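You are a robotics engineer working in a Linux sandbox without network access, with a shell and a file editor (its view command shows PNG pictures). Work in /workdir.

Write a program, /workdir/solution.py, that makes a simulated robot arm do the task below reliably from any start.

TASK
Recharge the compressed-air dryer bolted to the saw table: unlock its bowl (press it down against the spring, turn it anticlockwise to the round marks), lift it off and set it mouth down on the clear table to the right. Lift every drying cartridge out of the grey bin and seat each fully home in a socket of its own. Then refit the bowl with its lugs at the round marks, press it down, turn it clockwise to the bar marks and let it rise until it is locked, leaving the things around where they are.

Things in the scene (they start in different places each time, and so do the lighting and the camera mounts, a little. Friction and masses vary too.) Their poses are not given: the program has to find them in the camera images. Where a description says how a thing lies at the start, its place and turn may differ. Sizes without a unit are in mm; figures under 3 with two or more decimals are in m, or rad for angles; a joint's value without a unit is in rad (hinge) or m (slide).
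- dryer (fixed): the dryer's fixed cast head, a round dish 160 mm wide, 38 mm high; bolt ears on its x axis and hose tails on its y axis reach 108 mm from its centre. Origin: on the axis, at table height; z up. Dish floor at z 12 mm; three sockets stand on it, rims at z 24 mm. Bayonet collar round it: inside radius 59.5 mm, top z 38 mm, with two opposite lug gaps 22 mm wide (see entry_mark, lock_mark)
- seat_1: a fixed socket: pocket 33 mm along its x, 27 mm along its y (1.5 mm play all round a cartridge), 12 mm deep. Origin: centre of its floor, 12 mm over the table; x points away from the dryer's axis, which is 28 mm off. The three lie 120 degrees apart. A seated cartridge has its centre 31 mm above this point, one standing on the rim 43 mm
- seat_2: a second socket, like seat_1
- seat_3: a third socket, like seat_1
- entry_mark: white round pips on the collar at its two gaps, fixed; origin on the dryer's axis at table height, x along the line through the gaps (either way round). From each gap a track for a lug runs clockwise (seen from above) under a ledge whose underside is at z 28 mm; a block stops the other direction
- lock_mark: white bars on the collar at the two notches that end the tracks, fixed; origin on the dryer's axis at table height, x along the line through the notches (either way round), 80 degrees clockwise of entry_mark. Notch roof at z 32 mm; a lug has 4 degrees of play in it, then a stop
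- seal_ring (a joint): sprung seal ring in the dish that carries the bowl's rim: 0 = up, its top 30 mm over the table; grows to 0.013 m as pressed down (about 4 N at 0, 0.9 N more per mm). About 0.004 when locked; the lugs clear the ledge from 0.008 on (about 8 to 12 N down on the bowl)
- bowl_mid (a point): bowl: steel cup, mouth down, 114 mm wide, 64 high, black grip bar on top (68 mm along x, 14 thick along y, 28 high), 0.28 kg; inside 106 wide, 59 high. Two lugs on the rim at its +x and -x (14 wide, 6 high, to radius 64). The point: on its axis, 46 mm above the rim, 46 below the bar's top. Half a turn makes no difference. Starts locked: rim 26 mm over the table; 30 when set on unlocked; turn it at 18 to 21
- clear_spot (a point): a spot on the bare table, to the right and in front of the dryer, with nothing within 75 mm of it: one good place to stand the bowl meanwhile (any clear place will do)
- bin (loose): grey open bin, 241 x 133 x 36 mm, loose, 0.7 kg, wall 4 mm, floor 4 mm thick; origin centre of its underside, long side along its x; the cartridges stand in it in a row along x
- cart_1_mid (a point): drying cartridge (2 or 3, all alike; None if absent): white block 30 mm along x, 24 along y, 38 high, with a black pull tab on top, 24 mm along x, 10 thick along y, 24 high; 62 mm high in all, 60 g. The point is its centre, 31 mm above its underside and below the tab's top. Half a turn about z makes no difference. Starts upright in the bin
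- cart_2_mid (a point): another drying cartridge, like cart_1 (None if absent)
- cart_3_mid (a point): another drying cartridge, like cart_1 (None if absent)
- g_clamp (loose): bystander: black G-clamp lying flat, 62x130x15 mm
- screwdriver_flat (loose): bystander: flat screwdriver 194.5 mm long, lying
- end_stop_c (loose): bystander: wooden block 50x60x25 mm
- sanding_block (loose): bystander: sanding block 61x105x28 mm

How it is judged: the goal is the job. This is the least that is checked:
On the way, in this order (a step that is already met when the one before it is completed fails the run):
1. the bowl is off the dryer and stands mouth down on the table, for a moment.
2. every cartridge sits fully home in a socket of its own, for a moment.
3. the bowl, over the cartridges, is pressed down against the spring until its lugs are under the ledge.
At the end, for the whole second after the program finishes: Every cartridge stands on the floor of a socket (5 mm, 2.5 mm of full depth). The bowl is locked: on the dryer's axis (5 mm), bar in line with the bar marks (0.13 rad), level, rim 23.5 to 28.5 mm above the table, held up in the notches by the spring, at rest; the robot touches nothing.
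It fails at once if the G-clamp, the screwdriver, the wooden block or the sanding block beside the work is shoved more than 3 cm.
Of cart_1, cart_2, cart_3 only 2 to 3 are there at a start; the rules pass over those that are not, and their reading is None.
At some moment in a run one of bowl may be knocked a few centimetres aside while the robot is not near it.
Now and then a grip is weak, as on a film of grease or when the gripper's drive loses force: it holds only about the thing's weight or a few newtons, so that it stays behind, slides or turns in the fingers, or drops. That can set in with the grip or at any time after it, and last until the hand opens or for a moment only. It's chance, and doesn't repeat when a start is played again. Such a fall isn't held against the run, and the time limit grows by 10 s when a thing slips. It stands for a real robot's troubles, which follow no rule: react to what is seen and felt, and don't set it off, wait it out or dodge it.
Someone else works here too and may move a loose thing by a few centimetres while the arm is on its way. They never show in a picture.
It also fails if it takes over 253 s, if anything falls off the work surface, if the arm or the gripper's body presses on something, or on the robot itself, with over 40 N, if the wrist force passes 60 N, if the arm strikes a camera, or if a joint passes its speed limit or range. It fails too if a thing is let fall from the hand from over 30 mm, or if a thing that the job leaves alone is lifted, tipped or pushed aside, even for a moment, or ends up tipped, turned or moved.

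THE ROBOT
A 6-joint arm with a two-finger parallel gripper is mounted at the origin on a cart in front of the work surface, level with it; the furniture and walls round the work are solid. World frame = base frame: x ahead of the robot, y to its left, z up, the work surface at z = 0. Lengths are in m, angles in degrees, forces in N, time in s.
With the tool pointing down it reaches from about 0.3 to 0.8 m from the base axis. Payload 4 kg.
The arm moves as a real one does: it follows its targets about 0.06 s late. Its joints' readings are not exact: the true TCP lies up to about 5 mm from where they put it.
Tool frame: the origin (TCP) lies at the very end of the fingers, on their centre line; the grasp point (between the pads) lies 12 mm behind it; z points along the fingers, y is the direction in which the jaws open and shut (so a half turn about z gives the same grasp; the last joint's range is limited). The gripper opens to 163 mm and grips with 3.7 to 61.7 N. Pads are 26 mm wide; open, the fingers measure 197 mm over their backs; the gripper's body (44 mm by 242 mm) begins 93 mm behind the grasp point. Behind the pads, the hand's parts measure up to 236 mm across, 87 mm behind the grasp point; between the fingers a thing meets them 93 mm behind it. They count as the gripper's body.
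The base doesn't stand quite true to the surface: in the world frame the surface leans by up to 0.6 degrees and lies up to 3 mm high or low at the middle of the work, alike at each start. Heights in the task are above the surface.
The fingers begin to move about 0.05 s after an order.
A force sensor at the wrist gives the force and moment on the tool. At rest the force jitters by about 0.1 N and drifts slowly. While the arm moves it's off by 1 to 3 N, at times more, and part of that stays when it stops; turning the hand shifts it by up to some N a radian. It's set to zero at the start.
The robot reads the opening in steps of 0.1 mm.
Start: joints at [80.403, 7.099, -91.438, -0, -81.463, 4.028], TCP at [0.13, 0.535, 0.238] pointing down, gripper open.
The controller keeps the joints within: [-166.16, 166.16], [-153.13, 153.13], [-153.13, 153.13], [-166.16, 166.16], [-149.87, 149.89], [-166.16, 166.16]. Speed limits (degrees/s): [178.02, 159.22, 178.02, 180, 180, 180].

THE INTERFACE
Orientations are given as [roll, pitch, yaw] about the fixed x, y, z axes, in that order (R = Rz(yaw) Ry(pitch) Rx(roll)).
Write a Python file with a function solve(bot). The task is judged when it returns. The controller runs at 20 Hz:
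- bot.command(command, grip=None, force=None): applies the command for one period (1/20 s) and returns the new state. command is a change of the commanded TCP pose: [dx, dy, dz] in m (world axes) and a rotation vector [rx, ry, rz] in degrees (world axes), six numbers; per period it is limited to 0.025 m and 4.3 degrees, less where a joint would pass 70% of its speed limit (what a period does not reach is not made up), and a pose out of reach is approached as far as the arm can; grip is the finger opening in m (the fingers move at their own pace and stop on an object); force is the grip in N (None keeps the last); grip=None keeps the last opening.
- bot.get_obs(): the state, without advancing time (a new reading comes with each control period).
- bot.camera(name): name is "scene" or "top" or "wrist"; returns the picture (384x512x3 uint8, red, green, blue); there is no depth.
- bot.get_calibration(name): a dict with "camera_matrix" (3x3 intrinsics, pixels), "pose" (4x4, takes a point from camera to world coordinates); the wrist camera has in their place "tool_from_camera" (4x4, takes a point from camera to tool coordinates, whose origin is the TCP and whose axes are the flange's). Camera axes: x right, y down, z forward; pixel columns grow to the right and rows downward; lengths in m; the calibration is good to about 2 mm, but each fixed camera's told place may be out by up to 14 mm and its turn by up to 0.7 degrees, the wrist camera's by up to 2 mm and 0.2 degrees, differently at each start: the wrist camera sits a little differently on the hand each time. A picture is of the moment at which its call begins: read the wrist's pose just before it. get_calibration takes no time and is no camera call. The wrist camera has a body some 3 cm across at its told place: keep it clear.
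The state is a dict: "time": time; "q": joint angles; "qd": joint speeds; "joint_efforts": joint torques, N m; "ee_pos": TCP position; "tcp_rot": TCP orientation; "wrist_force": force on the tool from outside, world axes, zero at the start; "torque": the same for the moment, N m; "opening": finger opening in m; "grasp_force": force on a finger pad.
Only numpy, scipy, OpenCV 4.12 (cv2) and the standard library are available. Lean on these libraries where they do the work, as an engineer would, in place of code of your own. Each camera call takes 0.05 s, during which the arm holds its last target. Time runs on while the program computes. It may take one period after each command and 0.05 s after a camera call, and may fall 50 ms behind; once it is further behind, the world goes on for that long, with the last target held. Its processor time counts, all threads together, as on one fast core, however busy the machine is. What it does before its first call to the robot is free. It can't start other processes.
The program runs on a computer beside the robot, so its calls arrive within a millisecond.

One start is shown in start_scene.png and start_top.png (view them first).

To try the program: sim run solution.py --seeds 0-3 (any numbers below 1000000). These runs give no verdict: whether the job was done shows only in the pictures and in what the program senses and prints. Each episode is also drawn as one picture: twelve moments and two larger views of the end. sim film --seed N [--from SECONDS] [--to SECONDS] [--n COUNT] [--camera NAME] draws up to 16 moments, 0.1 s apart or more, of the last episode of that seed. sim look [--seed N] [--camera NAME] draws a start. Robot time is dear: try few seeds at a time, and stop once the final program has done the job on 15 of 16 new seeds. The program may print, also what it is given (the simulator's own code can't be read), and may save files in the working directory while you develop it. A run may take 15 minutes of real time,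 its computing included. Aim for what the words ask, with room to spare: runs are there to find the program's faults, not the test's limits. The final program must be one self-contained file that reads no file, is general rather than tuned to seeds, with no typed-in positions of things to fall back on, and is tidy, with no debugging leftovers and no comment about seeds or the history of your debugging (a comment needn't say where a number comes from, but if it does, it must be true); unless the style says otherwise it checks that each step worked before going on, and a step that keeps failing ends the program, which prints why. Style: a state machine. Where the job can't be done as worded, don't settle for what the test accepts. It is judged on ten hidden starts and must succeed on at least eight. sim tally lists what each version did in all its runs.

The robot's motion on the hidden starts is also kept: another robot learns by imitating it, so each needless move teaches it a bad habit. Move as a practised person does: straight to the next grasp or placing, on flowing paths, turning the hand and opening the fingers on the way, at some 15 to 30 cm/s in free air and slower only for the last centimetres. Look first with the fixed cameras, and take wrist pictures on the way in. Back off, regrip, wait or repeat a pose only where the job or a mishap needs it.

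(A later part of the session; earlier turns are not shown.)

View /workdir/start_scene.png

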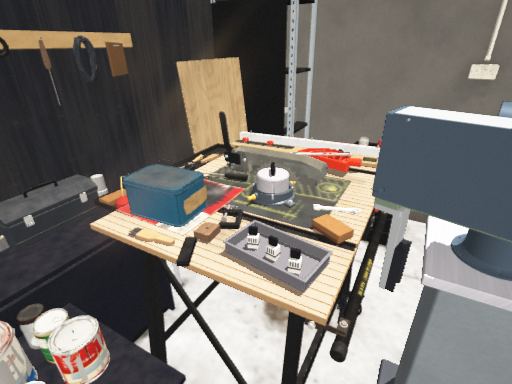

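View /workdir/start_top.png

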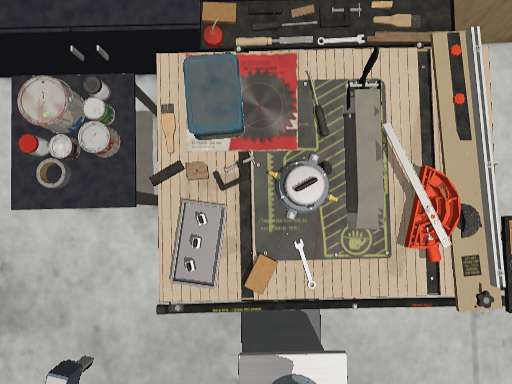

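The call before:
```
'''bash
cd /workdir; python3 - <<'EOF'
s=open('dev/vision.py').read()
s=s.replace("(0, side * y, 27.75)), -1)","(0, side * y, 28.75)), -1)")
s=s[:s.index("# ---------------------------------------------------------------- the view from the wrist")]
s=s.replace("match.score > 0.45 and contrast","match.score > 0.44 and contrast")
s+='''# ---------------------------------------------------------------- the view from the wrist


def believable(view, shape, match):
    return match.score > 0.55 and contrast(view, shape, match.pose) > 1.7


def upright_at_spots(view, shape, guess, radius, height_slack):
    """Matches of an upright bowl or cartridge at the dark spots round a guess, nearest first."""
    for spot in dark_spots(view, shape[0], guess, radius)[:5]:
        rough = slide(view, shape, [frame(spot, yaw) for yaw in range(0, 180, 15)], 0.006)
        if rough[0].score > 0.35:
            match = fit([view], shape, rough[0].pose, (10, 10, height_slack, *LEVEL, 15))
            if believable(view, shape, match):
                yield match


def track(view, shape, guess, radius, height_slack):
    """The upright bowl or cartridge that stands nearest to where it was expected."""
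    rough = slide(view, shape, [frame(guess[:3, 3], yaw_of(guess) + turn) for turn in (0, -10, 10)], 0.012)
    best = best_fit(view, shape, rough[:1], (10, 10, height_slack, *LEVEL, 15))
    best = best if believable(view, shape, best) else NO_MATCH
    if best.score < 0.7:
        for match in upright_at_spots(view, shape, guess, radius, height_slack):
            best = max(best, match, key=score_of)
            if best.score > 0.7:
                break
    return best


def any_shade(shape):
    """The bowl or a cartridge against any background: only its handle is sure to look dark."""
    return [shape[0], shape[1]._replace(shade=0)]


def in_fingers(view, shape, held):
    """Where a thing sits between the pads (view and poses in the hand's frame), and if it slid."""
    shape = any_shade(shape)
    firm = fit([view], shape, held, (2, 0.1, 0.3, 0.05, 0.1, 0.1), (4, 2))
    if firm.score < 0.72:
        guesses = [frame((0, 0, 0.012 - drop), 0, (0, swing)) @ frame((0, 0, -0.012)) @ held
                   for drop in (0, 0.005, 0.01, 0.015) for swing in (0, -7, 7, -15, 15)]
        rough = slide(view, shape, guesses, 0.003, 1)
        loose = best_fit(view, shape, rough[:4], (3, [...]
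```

```text
seed 5: ran (33.4 s, 0.05 s of it while the program computed)
  peaks (forces smoothed over 0.04 s; joint_speed as a share of its limit): {'wrist_N': 15.12, 'joint_speed': 0.56}; upsets: ['bowl knocked at 20.5 s']
  printed:
    key 0995
    Done: 2 cartridges seated, bowl locked.
seed 6: ran (33.4 s, 0.05 s of it while the program computed)
  peaks (forces smoothed over 0.04 s; joint_speed as a share of its limit): {'wrist_N': 17.38, 'joint_speed': 0.61}; upsets: ['bowl knocked at 10.1 s']
  printed:
    key 2974
    Done: 2 cartridges seated, bowl locked.
seed 7: ran (38.25 s, 0.05 s of it while the program computed)
  peaks (forces smoothed over 0.04 s; joint_speed as a share of its limit): {'wrist_N': 20.57, 'joint_speed': 0.6}; upsets: ['bowl knocked at 12.3 s']
  printed:
    key 8245
    Done: 3 cartridges seated, bowl locked.
seed 8: ran (32.71 s, 0.11 s of it while the program computed)
  peaks (forces smoothed over 0.04 s; joint_speed as a share of its limit): {'wrist_N': 22.98, 'joint_speed': 0.58}
  printed:
    key 7963
    Done: 2 cartridges seated, bowl locked.
seed 5 drawn, picture: /workdir/pics/film_14_5.png
seed 6 drawn, picture: /workdir/pics/film_14_6.png
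seed 7 drawn, picture: /workdir/pics/film_14_7.png
seed 8 drawn, picture: /workdir/pics/film_14_8.png
4 run
== 0995
 0.00 #-1 > survey 
 0.15 #0 survey 0.81 [584.4  41.8  26. ] y125.2 2 [ 0.4074 -0.1502  0.    ] 0.102
 0.15 #0 > grip_on_dryer 
 2.50 #1 pads 0.95 [ 0.8  0.4 -1.4] y-0.0 
 2.50 #1 bowl 0.70 [586.6  38.6  21.4] y127.4 d[ 2.2 -3.3 -4.6] 2.2 
 2.50 #1 marks 0.65 [586.2  39.   -4.6] y27.6 d[-0.4  0.4 -0. ] 0.2 
 3.10 #2 bowl 0.90 [585.3  40.   21.9] y127.4 d[-1.3  1.4  0.6] 0.0 
 3.10 #2 marks 0.80 [585.5  40.1  -4. ] y28.2 d[0.3 0.1 0. ] 0.8 
 4.00 #2 table -0.0033 -0.0041
 4.25 #2 > unlock 
 4.60 #2 pressed 0.0002 13.4037
 6.50 #2 > park_bowl 
 8.05 #3 held 0.00 [  0.3   0.  -64. ] y0.0 d[0.5 0.  0. ] 0.0 
 9.10 #3 parked 1.00 [ 408.4 -151.9   -4.4] y28.2 7.9569
 9.25 #3 > choose 
 9.35 #4 bin 0.68 [517.4 305.4  -0. ] y177.7 [0.64, 0.63]
 9.40 #4 sockets 0.58 [587.9  35.7  -3.3] y47.2 0.45
 9.50 #4 > take_cartridge 
11.15 #5 cartridge 0.73 [572.5 317.   -0.3] y12.6 d[57.1  9.5 -1. ] -2.4 
11.90 #6 cartridge 0.81 [572.4 316.1  -0.5] y13.1 d[-0.1 -0.9 -0.2] 0.5 
12.85 #6 count 2
12.85 #6 > seat_cartridge 
14.00 #7 held 0.00 [  0.1   0.  -42.7] y-0.0 d[0.1 0.  0. ] -0.0 
14.00 #7 sockets 0.64 [586.2  40.3  -3.4] y48.1 0.79
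14.00 #7 dryer 0.65 [586.   40.1  -3.4] y28.2 d[ 0.4 -0.1 -0. ] -0.1 
14.65 #8 held 0.00 [  0.2   0.  -42.7] y0.0 d[0. 0. 0.] 0.0 
14.65 #8 dryer 0.73 [585.8  39.8  -3.4] y28.2 d[-0.2 -0.2 -0. ] -0.0 
16.00 #8 seat -0.0015 [0.     0.0001] [ 0.9312 -1.6709  7.1813]
16.45 #9 seated 0.85 [558.3  45.8   7. ] y167.9 d[-0.2  0.2 -1.7] -0.1 
16.45 #9 > choose 
16.55 #10 bin 0.68 [517.1 299.8  -0. ] y178.2 [0.64]
16.55 #10 > take_cartridge 
17.45 #11 cartridge 0.69 [508.7 310.6   0.3] y3.5 d[-6.6  2.8 -0.4] -11.5 
18.05 #12 cartridge 0.81 [509.  310.3  -0.4] y3.5 d[ 0.2 -0.4 -0.7] 0.0 
19.00 #12 > seat_cartridge 
20.15 #13 held 0.00 [  0.2   0.  -42.9] y0.0 d[0.3 0.  0. ] 0.0 
20.15 #13 dryer 0.58 [586.   40.2  -3.4] y28.1 d[ 0.2  0.4 -0. ] -0.1 
20.75 #14 held 0.00 [  0.3   0.  -42.9] y0.0 d[0.1 0.  0. ] 0.0 
20.75 #14 dryer 0.65 [585.8  40.   -3.3] y28.1 d[-0.2 -0.2  0. ] -0.0 
22.15 #14 seat -0.0008 [0.0001 0.0001] [-2.31   -0.6606 16.8755]
22.60 #15 seated 0.79 [604.5  60.9   7.7] y48.1 d[-0.1  0.  -1. ] 0.2 
22.60 #15 > choose 
22.70 #16 bin 0.65 [517.4 305.5  -0. ] y177.5 []
22.70 #16 > take_bowl 
23.80 #17 bowl 0.00 
23.95 #18 bowl 0.83 [ 463.1 -162.1   -4.4] y28.0 d[ 54.7 -10.2  -0.1] -0.2 
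24.65 #19 bowl 0.85 [ 463.2 -162.5   -4.2] y28.7 d[ 0.1 -0.4  0.2] 0.7 
25.75 #19 > refit_bowl 
26.95 #20 held 0.00 [ -0.4   0.  -66. ] y0.0 d[-0.4  0.   0. ] 0.0 
26.95 #20 dryer 0.82 [585.5  40.5  -3.4] y28.2 d[-0.2  0.4 -0. ] 0.1 
27.55 #21 held 0.00 [ -0.1   0.  -66. ] y0.0 d[0.2 0.  0. ] 0.0 
27.55 #21 dryer 0.91 [586.   40.1  -3.3] y28.1 d[ 0.4 -0.4  0. ] -0.0 
28.70 #21 seal 0.0003
28.70 #21 > lock 
29.20 #21 pressed 0.0017 14.3272
31.30 #21 > check_lock 
31.75 #22 locked 0.89 [584.9  40.3  22.4] y-51.8 d[-1.1  0.2 -0.3] 0.1 
*** Done: 2 cartridges seated, bowl locked.
== 2974
 0.00 #-1 > survey 
 0.15 #0 survey 0.89 [516.  -30.7  26. ] y132.9 2 [ 0.408  -0.2467  0.    ] 0.1013
 0.15 #0 > grip_on_dryer 
 2.55 #1 pads 0.95 [-0.6  0.3  0.8] y0.0 
 2.55 #1 bowl 0.58 [518.7 -25.4  23.7] y132.8 d[ 2.7  5.2 -2.3] -0.1 
 2.55 #1 marks 0.50 [517.9 -24.1  -2.3] y33.3 d[-0.7  1.3 -0. ] 0.5 
 3.10 #2 bowl 0.90 [516.8 -23.8  22.2] y133.1 d[-1.9  1.6 -1.5] 0.2 
 3.10 #2 marks 0.80 [517.1 -23.6  -3.8] y33.5 d[0.3 0.2 0. ] 0.4 
 4.05 #2 table -0.0035 -0.0038
 4.30 #2 > unlock 
 4.65 #2 pressed -0.0001 13.8028
 6.55 #2 > park_bowl 
 7.95 #3 held 0.00 [  0.1   0.  -63.9] y0.0 d[0.4 0.  0.1] 0.0 
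 9.05 #3 parked 1.00 [ 409.  -239.8   -4.7] y33.5 10.8972
 9.20 #3 > choose 
 9.30 #4 bin 0.98 [454.4 264.1  -0. ] y162.6 [0.76, 0.75]
 9.35 #4 sockets 0.70 [519.6 -27.5  -3.5] y52.9 0.51
 9.45 #4 > take_cartridge 
11.25 #5 cartridge 0.67 [449.7 277.    0. ] y-7.2 d[-2.3 -1.  -0.5] -7.2 
11.85 #6 cartridge 0.80 [450.2 276.5  -0.5] y-6.9 d[ 0.5 -0.6 -0.5] 0.3 
12.80 #6 count 2
12.80 #6 > seat_cartridge 
14.10 #7 held 0.00 [  0.5   0.  -42.9] y0.0 d[0.4 0.  0. ] 0.0 
14.10 #7 sockets 0.66 [517.4 -23.3  -3.5] y53.3 0.87
14.10 #7 dryer 0.68 [517.3 -23.5  -3.5] y33.4 d[ 0.2  0.1 -0. ] -0.1 
14.70 #8 held 0.00 [  0.5   0.  -42.9] y0.0 d[-0.  0.  0.] 0.0 
14.70 #8 dryer 0.74 [517.1 -23.7  -3.5] y33.4 d[-0.2 -0.2 -0. ] 0.0 
16.05 #8 seat -0.001 [-0.     -0.0001] [-1.6981 -2.0644 17.5299]
16.50 #9 seated 0.88 [488.4 -20.3   5.9] y173.5 d[-0.9  0.1 -2.6] 0.3 
16.50 #9 > choose 
16.60 #10 bin 0.98 [454.4 264.1  -0. ] y162.6 [0.76]
16.60 #10 > take_cartridge 
17.85 #11 cartridge 0.77 [396.  293.3  -0.4] y126.7 d[-1.8  1.1 -0.8] -8.3 
18.30 #12 cartridge 0.84 [396.3 293.   -0.6] y126.5 d[ 0.3 -0.3 -0.2] -0.2 
19.25 #12 > seat_cartridge 
20.75 #13 held 0.00 [  0.5   0.  -43.4] y0.0 d[0.5 0.  0. ] 0.0 
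20.75 #13 dryer 0.90 [517.5 -23.6  -3.5] y33.5 d[ 0.3  0.1 -0. ] 0.0 
21.35 #14 held 0.00 [  0.6   0.  -43.4] y0.0 d[0.1 0.  0. ] 0.0 
21.35 #14 dryer 0.70 [517.5 -23.7  -3.5] y33.5 d[ 0.  -0.2  0. ] -0.0 
22.75 #14 seat -0.001 [0.0002 0.0001] [-3.4198 -3.8195 17.332 ]
23.20 #15 seated 0.88 [528.4 -48.3   5.8] y-66.4 d[-0.1  1.1 -2.7] 0.4 
23.20 #15 > choose 
23.30 #16 bin 0.98 [454.4 264.1  -0. ] y162.6 []
23.30 #16 > take_bowl 
24.15 #17 bowl 0.68 [ 407.8 -196.3   -4.8] y35.6 d[-1.1 43.5 -0.1] 2.1 
24.95 #18 bowl 0.90 [ 407.6 -196.2   -4.6] y34.0 d[-0.2  0.1  0.2] -1.6 
26.00 #18 > refit_bowl 
26.95 #19 held 0.00 [ -0.5   0.  -66.7] y0.0 d[-0.4  0.   0. ] 0.0 
26.95 #19 dryer 0.82 [516.7 -23.2  -3.5] y33.5 d[-0.8  0.5 -0. ] 0.0 
27.55 #20 held 0.00 [ -0.5   0.  -66.7] y0.0 d[0. 0. 0.] 0.0 
27.55 #20 dryer 0.91 [517.1 -24.   -3.5] y33.4 d[ 0.5 -0.8  0. ] -0.1 
28.70 #20 seal 0.0002
28.70 #20 > lock 
29.20 #20 pressed 0.0022 14.0682
31.30 #20 > check_lock 
31.75 #21 locked 0.92 [516.1 -23.5  22.1] y-46.5 d[-1.1  0.4 -0.4] 0.1 
*** Done: 2 cartridges seated, bowl locked.
== 8245
 0.00 #-1 > survey 
 0.15 #0 survey 0.75 [581.8  39.4  26. ] y124.0 3 [ 0.4138 -0.1316  0.    ] 0.102
 0.15 #0 > grip_on_dryer 
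 2.50 #1 pads 0.95 [-0.7  1.4 -0.2] y0.0 
 2.50 #1 bowl 0.68 [573.9  47.4  20.6] y125.5 d[-7.8  8.  -5.4] 1.5 
 2.50 #1 marks 0.77 [574.4  47.1  -5.4] y25.0 d[ 0.5 -0.3  0. ] -0.5 
 3.00 #2 bowl 0.87 [574.3  46.4  22.1] y125.6 d[ 0.4 -1.   1.6] 0.2 
 3.00 #2 marks 0.80 [574.7  46.5  -3.8] y25.0 d[0.3 0.1 0. ] -0.6 
 3.90 #2 table -0.0031 -0.0039
 4.15 #2 > unlock 
 4.50 #2 pressed 0.0002 12.9349
 6.40 #2 > park_bowl 
 7.85 #3 held 0.00 [  1.2   0.  -64. ] y0.0 d[1.3 0.  0. ] 0.0 
 8.90 #3 parked 1.00 [ 406.6 -124.6   -3.9] y25.0 7.7746
 9.05 #3 > choose 
 9.15 #4 bin 0.68 [500.  286.8  -0. ] y0.6 [0.77, 0.77, 0.72]
 9.20 #4 sockets 0.66 [573.2  47.9  -3.1] y44.4 0.44
 9.30 #4 > take_cartridge 
10.75 #5 cartridge 0.87 [432.1 281.9   0.1] y40.6 d[ 0.2 -3.3 -0.8] -4.4 
11.30 #6 cartridge 0.86 [432.9 281.7   0.4] y40.5 d[ 0.9 -0.2  0.2] -0.1 
12.25 #6 > seat_cartridge 
13.40 #7 held 0.00 [  0.    0.  -42.8] y0.0 d[0.2 0.  0. ] 0.0 
13.40 #7 sockets 0.72 [575.4  46.3  -3.1] y44.9 0.79
13.40 #7 dryer 0.74 [575.4  46.2  -3.1] y24.9 d[ 0.7 -0.3 -0. ] -0.1 
14.00 #8 held 0.00 [  0.   -0.  -42.8] y-0.0 d[ 0. -0.  0.] -0.0 
14.00 #8 dryer 0.70 [575.1  45.8  -3. ] y24.9 d[-0.3 -0.4  0. ] -0.1 
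15.30 #8 seat -0.0 [-0.0001  0.0002] [-1.3725 -2.4149 14.58  ]
15.75 #9 seated 0.90 [594.4  65.4   8.2] y44.8 d[-0.6 -0.2 -0.7] -0.1 
15.75 #9 > choose 
15.85 #10 bin 0.67 [500.1 285.2  -0. ] y0.3 [0.8, 0.78]
15.85 #10 > take_cartridge 
16.65 #11 cartridge 0.98 [560.6 286.5   0.8] y143.3 d[ 1.8 -4.3 -0.2] -6.7 
17.25 #12 cartridge 0.90 [561.4 286.4   0.9] y143.2 d[ 0.8 -0.1  0.2] -0.1 
18.20 #12 > seat_cartridge 
19.25 #13 held 0.00 [  0.6  -0.  -42.6] y-0.0 d[ 0.6 -0.   0. ] -0.0 
19.25 #13 dryer 0.64 [575.2  46.2  -3.1] y24.9 d[ 0.1  0.4 -0. ] 0.0 
19.85 #14 held 0.00 [  0.6   0.  -42.6] y0.0 d[0. 0. 0.] 0.0 
19.85 #14 dryer 0.72 [574.7  46.2  -3.1] y24.9 d[-0.5 -0.  -0. ] 0.0 
21.15 #14 seat 0.0001 [-0.     -0.0001] [-4.3123 -2.9649 23.0257]
21.60 #15 seated 0.73 [543.9  54.5   6.9] y165.1 d[-3.8  1.  -2.1] 0.2 
21.60 #15 > choose 
21.70 #16 bin 0.68 [500.  285.4  -0. ] y0.4 [0.78]
21.70 #16 > take_cartridge 
22.75 #17 cartridge 0.87 [502.9 286.4   1.6] y157.1 d[ 2.8 -4.9  0.7] 7.1 
23.10 #18 cartridge 0.86 [503.  286.4   0.8] y158.0 d[ 0.2  0.  -0.9] 0.9 
24.05 #18 > seat_cartridge 
25.25 #19 held 0.00 [  0.6  -0.  -42.6] y-0.0 d[ 0.6 -0.   0. ] -0.0 
25.25 #19 dryer 0.86 [575.   46.4  -3.1] y24.9 d[ 0.3  0.2 -0. ] -0.0 
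25.85 #20 held 0.00 [  0.6   0.  -42.6] y0.0 d[0. 0. 0.] 0.0 
25.85 #20 dryer 0.77 [574.8  46.1  -3. ] y24.9 d[-0.2 -0.3  0. ] -0.0 
27.15 #20 seat -0.0002 [0.     0.0001] [-3.8785 -3.7406 20.769 ]
27.60 #21 seated 0.94 [581.7  19.8   7.9] y-74.8 d[-0.2  0.7 -1.1] 0.3 
27.60 #21 > choose 
27.60 #21 > take_bowl 
28.80 #22 bowl 0.76 [ 355.4 -108.9   -4. ] y24.5 d[-51.2  15.7  -0.1] -0.5 
29.45 #23 bowl 0.90 [ 355.5 -108.5   -4. ] y24.4 d[0.1 0.4 0. ] -0.1 
30.55 #23 > refit_bowl 
31.80 #24 held 0.00 [ -0.3   0.  -66.2] y0.0 d[-0.4  0.  -0. ] 0.0 
31.80 #24 dryer 0.80 [574.4  46.6  -3.1] y24.9 d[-0.4  0.5 -0. ] -0.0 
32.40 #25 held 0.00 [ -0.1   0.  -66.2] y0.0 d[ 0.1  0.  -0. ] 0.0 
32.40 #25 dryer 0.87 [574.8  46.1  -3. ] y24.9 d[ 0.5 -0.5  0. ] -0.0 
33.55 #25 seal 0.0004
33.55 #25 > lock 
34.05 #25 pressed 0.002 13.8751
36.15 #25 > check_lock 
36.60 #26 locked 0.90 [573.8  46.6  22.6] y-54.9 d[-1.1  0.4 -0.4] 0.2 
*** Done: 3 cartridges seated, bowl locked.
== 7963
 0.00 #-1 > survey 
 0.16 #0 survey 0.80 [556.   44.1  26. ] y154.1 2 [ 0.406  -0.1569  0.    ] 0.102
 0.16 #0 > grip_on_dryer 
 2.41 #1 pads 0.98 [-1.   1.6 -0.2] y-0.0 
 2.46 #1 bowl 0.64 [557.6  51.1  19.4] y156.9 d[ 1.6  7.1 -6.6] 2.8 
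 2.46 #1 marks 0.66 [557.8  51.4  -6.6] y57.3 d[0.2 0.2 0. ] 0.3 
 3.06 #2 bowl 0.92 [556.6  52.   21.3] y156.8 d[-1.   0.9  1.9] -0.2 
 3.06 #2 marks 0.83 [556.7  52.3  -4.6] y57.0 d[0.1 0.3 0. ] 0.2 
 3.86 #2 table -0.0029 -0.0047
 4.11 #2 > unlock 
 4.46 #2 pressed 0.0002 13.4612
 6.36 #2 > park_bowl 
 7.86 #3 held 0.00 [  0.   0. -64.] y0.0 d[0.2 0.  0. ] 0.0 
 8.96 #3 parked 1.00 [ 406.8 -149.    -4.5] y57.0 17.8109
 9.11 #3 > choose 
 9.21 #4 bin 1.00 [455.7 265.9  -0. ] y170.0 [0.75, 0.68]
 9.26 #4 sockets 0.51 [560.2  50.4  -2.9] y76.4 0.42
 9.36 #4 > take_cartridge 
10.81 #5 cartridge 0.00 
11.11 #6 cartridge 0.72 [451.  266.9  -0.5] y22.7 d[-2.9 -1.  -1.7] -7.3 
11.46 #7 cartridge 0.87 [451.3 266.3   0.1] y23.6 d[ 0.4 -0.6  0.6] 0.9 
12.41 #7 count 0
12.41 #7 > seat_cartridge 
13.46 #8 held 0.00 [ -0.1  -0.  -42.3] y-0.0 d[ 0. -0.  0.] -0.0 
13.46 #8 sockets 0.67 [557.5  50.9  -2.9] y77.3 0.89
13.46 #8 dryer 0.68 [557.5  51.   -2.8] y57.0 d[ 0.8 -1.3  0. ] -0.0 
14.06 #9 held 0.00 [ -0.2  -0.  -42.2] y-0.0 d[-0.1 -0.   0. ] -0.0 
14.06 #9 dryer 0.81 [557.1  52.   -2.9] y56.9 d[-0.4  1.  -0. ] -0.1 
15.41 #9 seat -0.0009 [0.     0.0001] [-1.5519  2.3343  7.1181]
15.86 #10 seated 0.88 [529.9  43.5   8.1] y17.3 d[-0.5 -0.2 -1. ] 0.1 
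15.86 #10 > choose 
15.96 #11 bin 0.80 [455.5 264.7  -0. ] y169.6 [0.78]
15.96 #11 > take_cartridge 
17.11 #12 cartridge 0.68 [381.9 286.1  -0.3] y150.5 d[-5.4 -1.9 -1.4] 0.5 
17.51 #13 cartridge 0.85 [382.3 285.6  -0.6] y151.0 d[ 0.4 -0.6 -0.4] 0.5 
18.46 #13 > seat_cartridge 
19.81 #14 held 0.00 [  0.3   0.  -42.8] y0.0 d[0.6 0.  0. ] 0.0 
19.81 #14 dryer 0.86 [557.6  51.2  -2.8] y56.9 d[ 0.4 -0.8  0. ] 0.0 
20.41 #15 held 0.00 [  0.3   0.  -42.8] y0.0 d[-0.  0.  0.] 0.0 
20.41 #15 dryer 0.85 [557.2  51.8  -2.8] y56.9 d[-0.4  0.6  0. ] -0.0 
21.81 #15 seat -0.001 [0.     0.0003] [-2.7839  2.8648 18.6114]
22.26 #16 seated 0.88 [577.1  33.4   7.8] y-42.9 d[-0.6  0.6 -1.4] -0.1 
22.26 #16 > choose 
22.36 #17 bin 0.92 [455.6 265.4  -0. ] y169.7 []
22.36 #17 > take_bowl 
23.56 #18 bowl 0.80 [ 405.4 -147.8   -4.6] y57.7 d[-1.4  1.1 -0.1] 0.6 
23.96 #19 bowl 0.83 [ 405.7 -147.4   -4.6] y57.4 d[0.4 0.5 0. ] -0.2 
25.06 #19 > refit_bowl 
26.21 #20 held 0.00 [ -0.4   0.  -65.9] y-0.0 d[-0.4  0.   0. ] -0.0 
26.21 #20 dryer 0.77 [558.2  53.1  -2.8] y56.9 d[1.  1.3 0. ] -0.1 
26.81 #21 held 0.00 [ -0.4  -0.  -65.9] y-0.0 d[ 0. -0.  0.] -0.0 
26.81 #21 dryer 0.92 [557.5  52.4  -2.8] y56.9 d[-0.7 -0.7  0. ] -0.0 
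28.01 #21 seal -0.0005
28.01 #21 > lock 
28.51 #21 pressed 0.0008 13.5954
30.61 #21 > check_lock 
31.06 #22 locked 0.92 [556.4  51.9  23. ] y-23.0 d[-1.1 -0.6 -0.2] 0.1 
*** Done: 2 cartridges seated, bowl locked.
```

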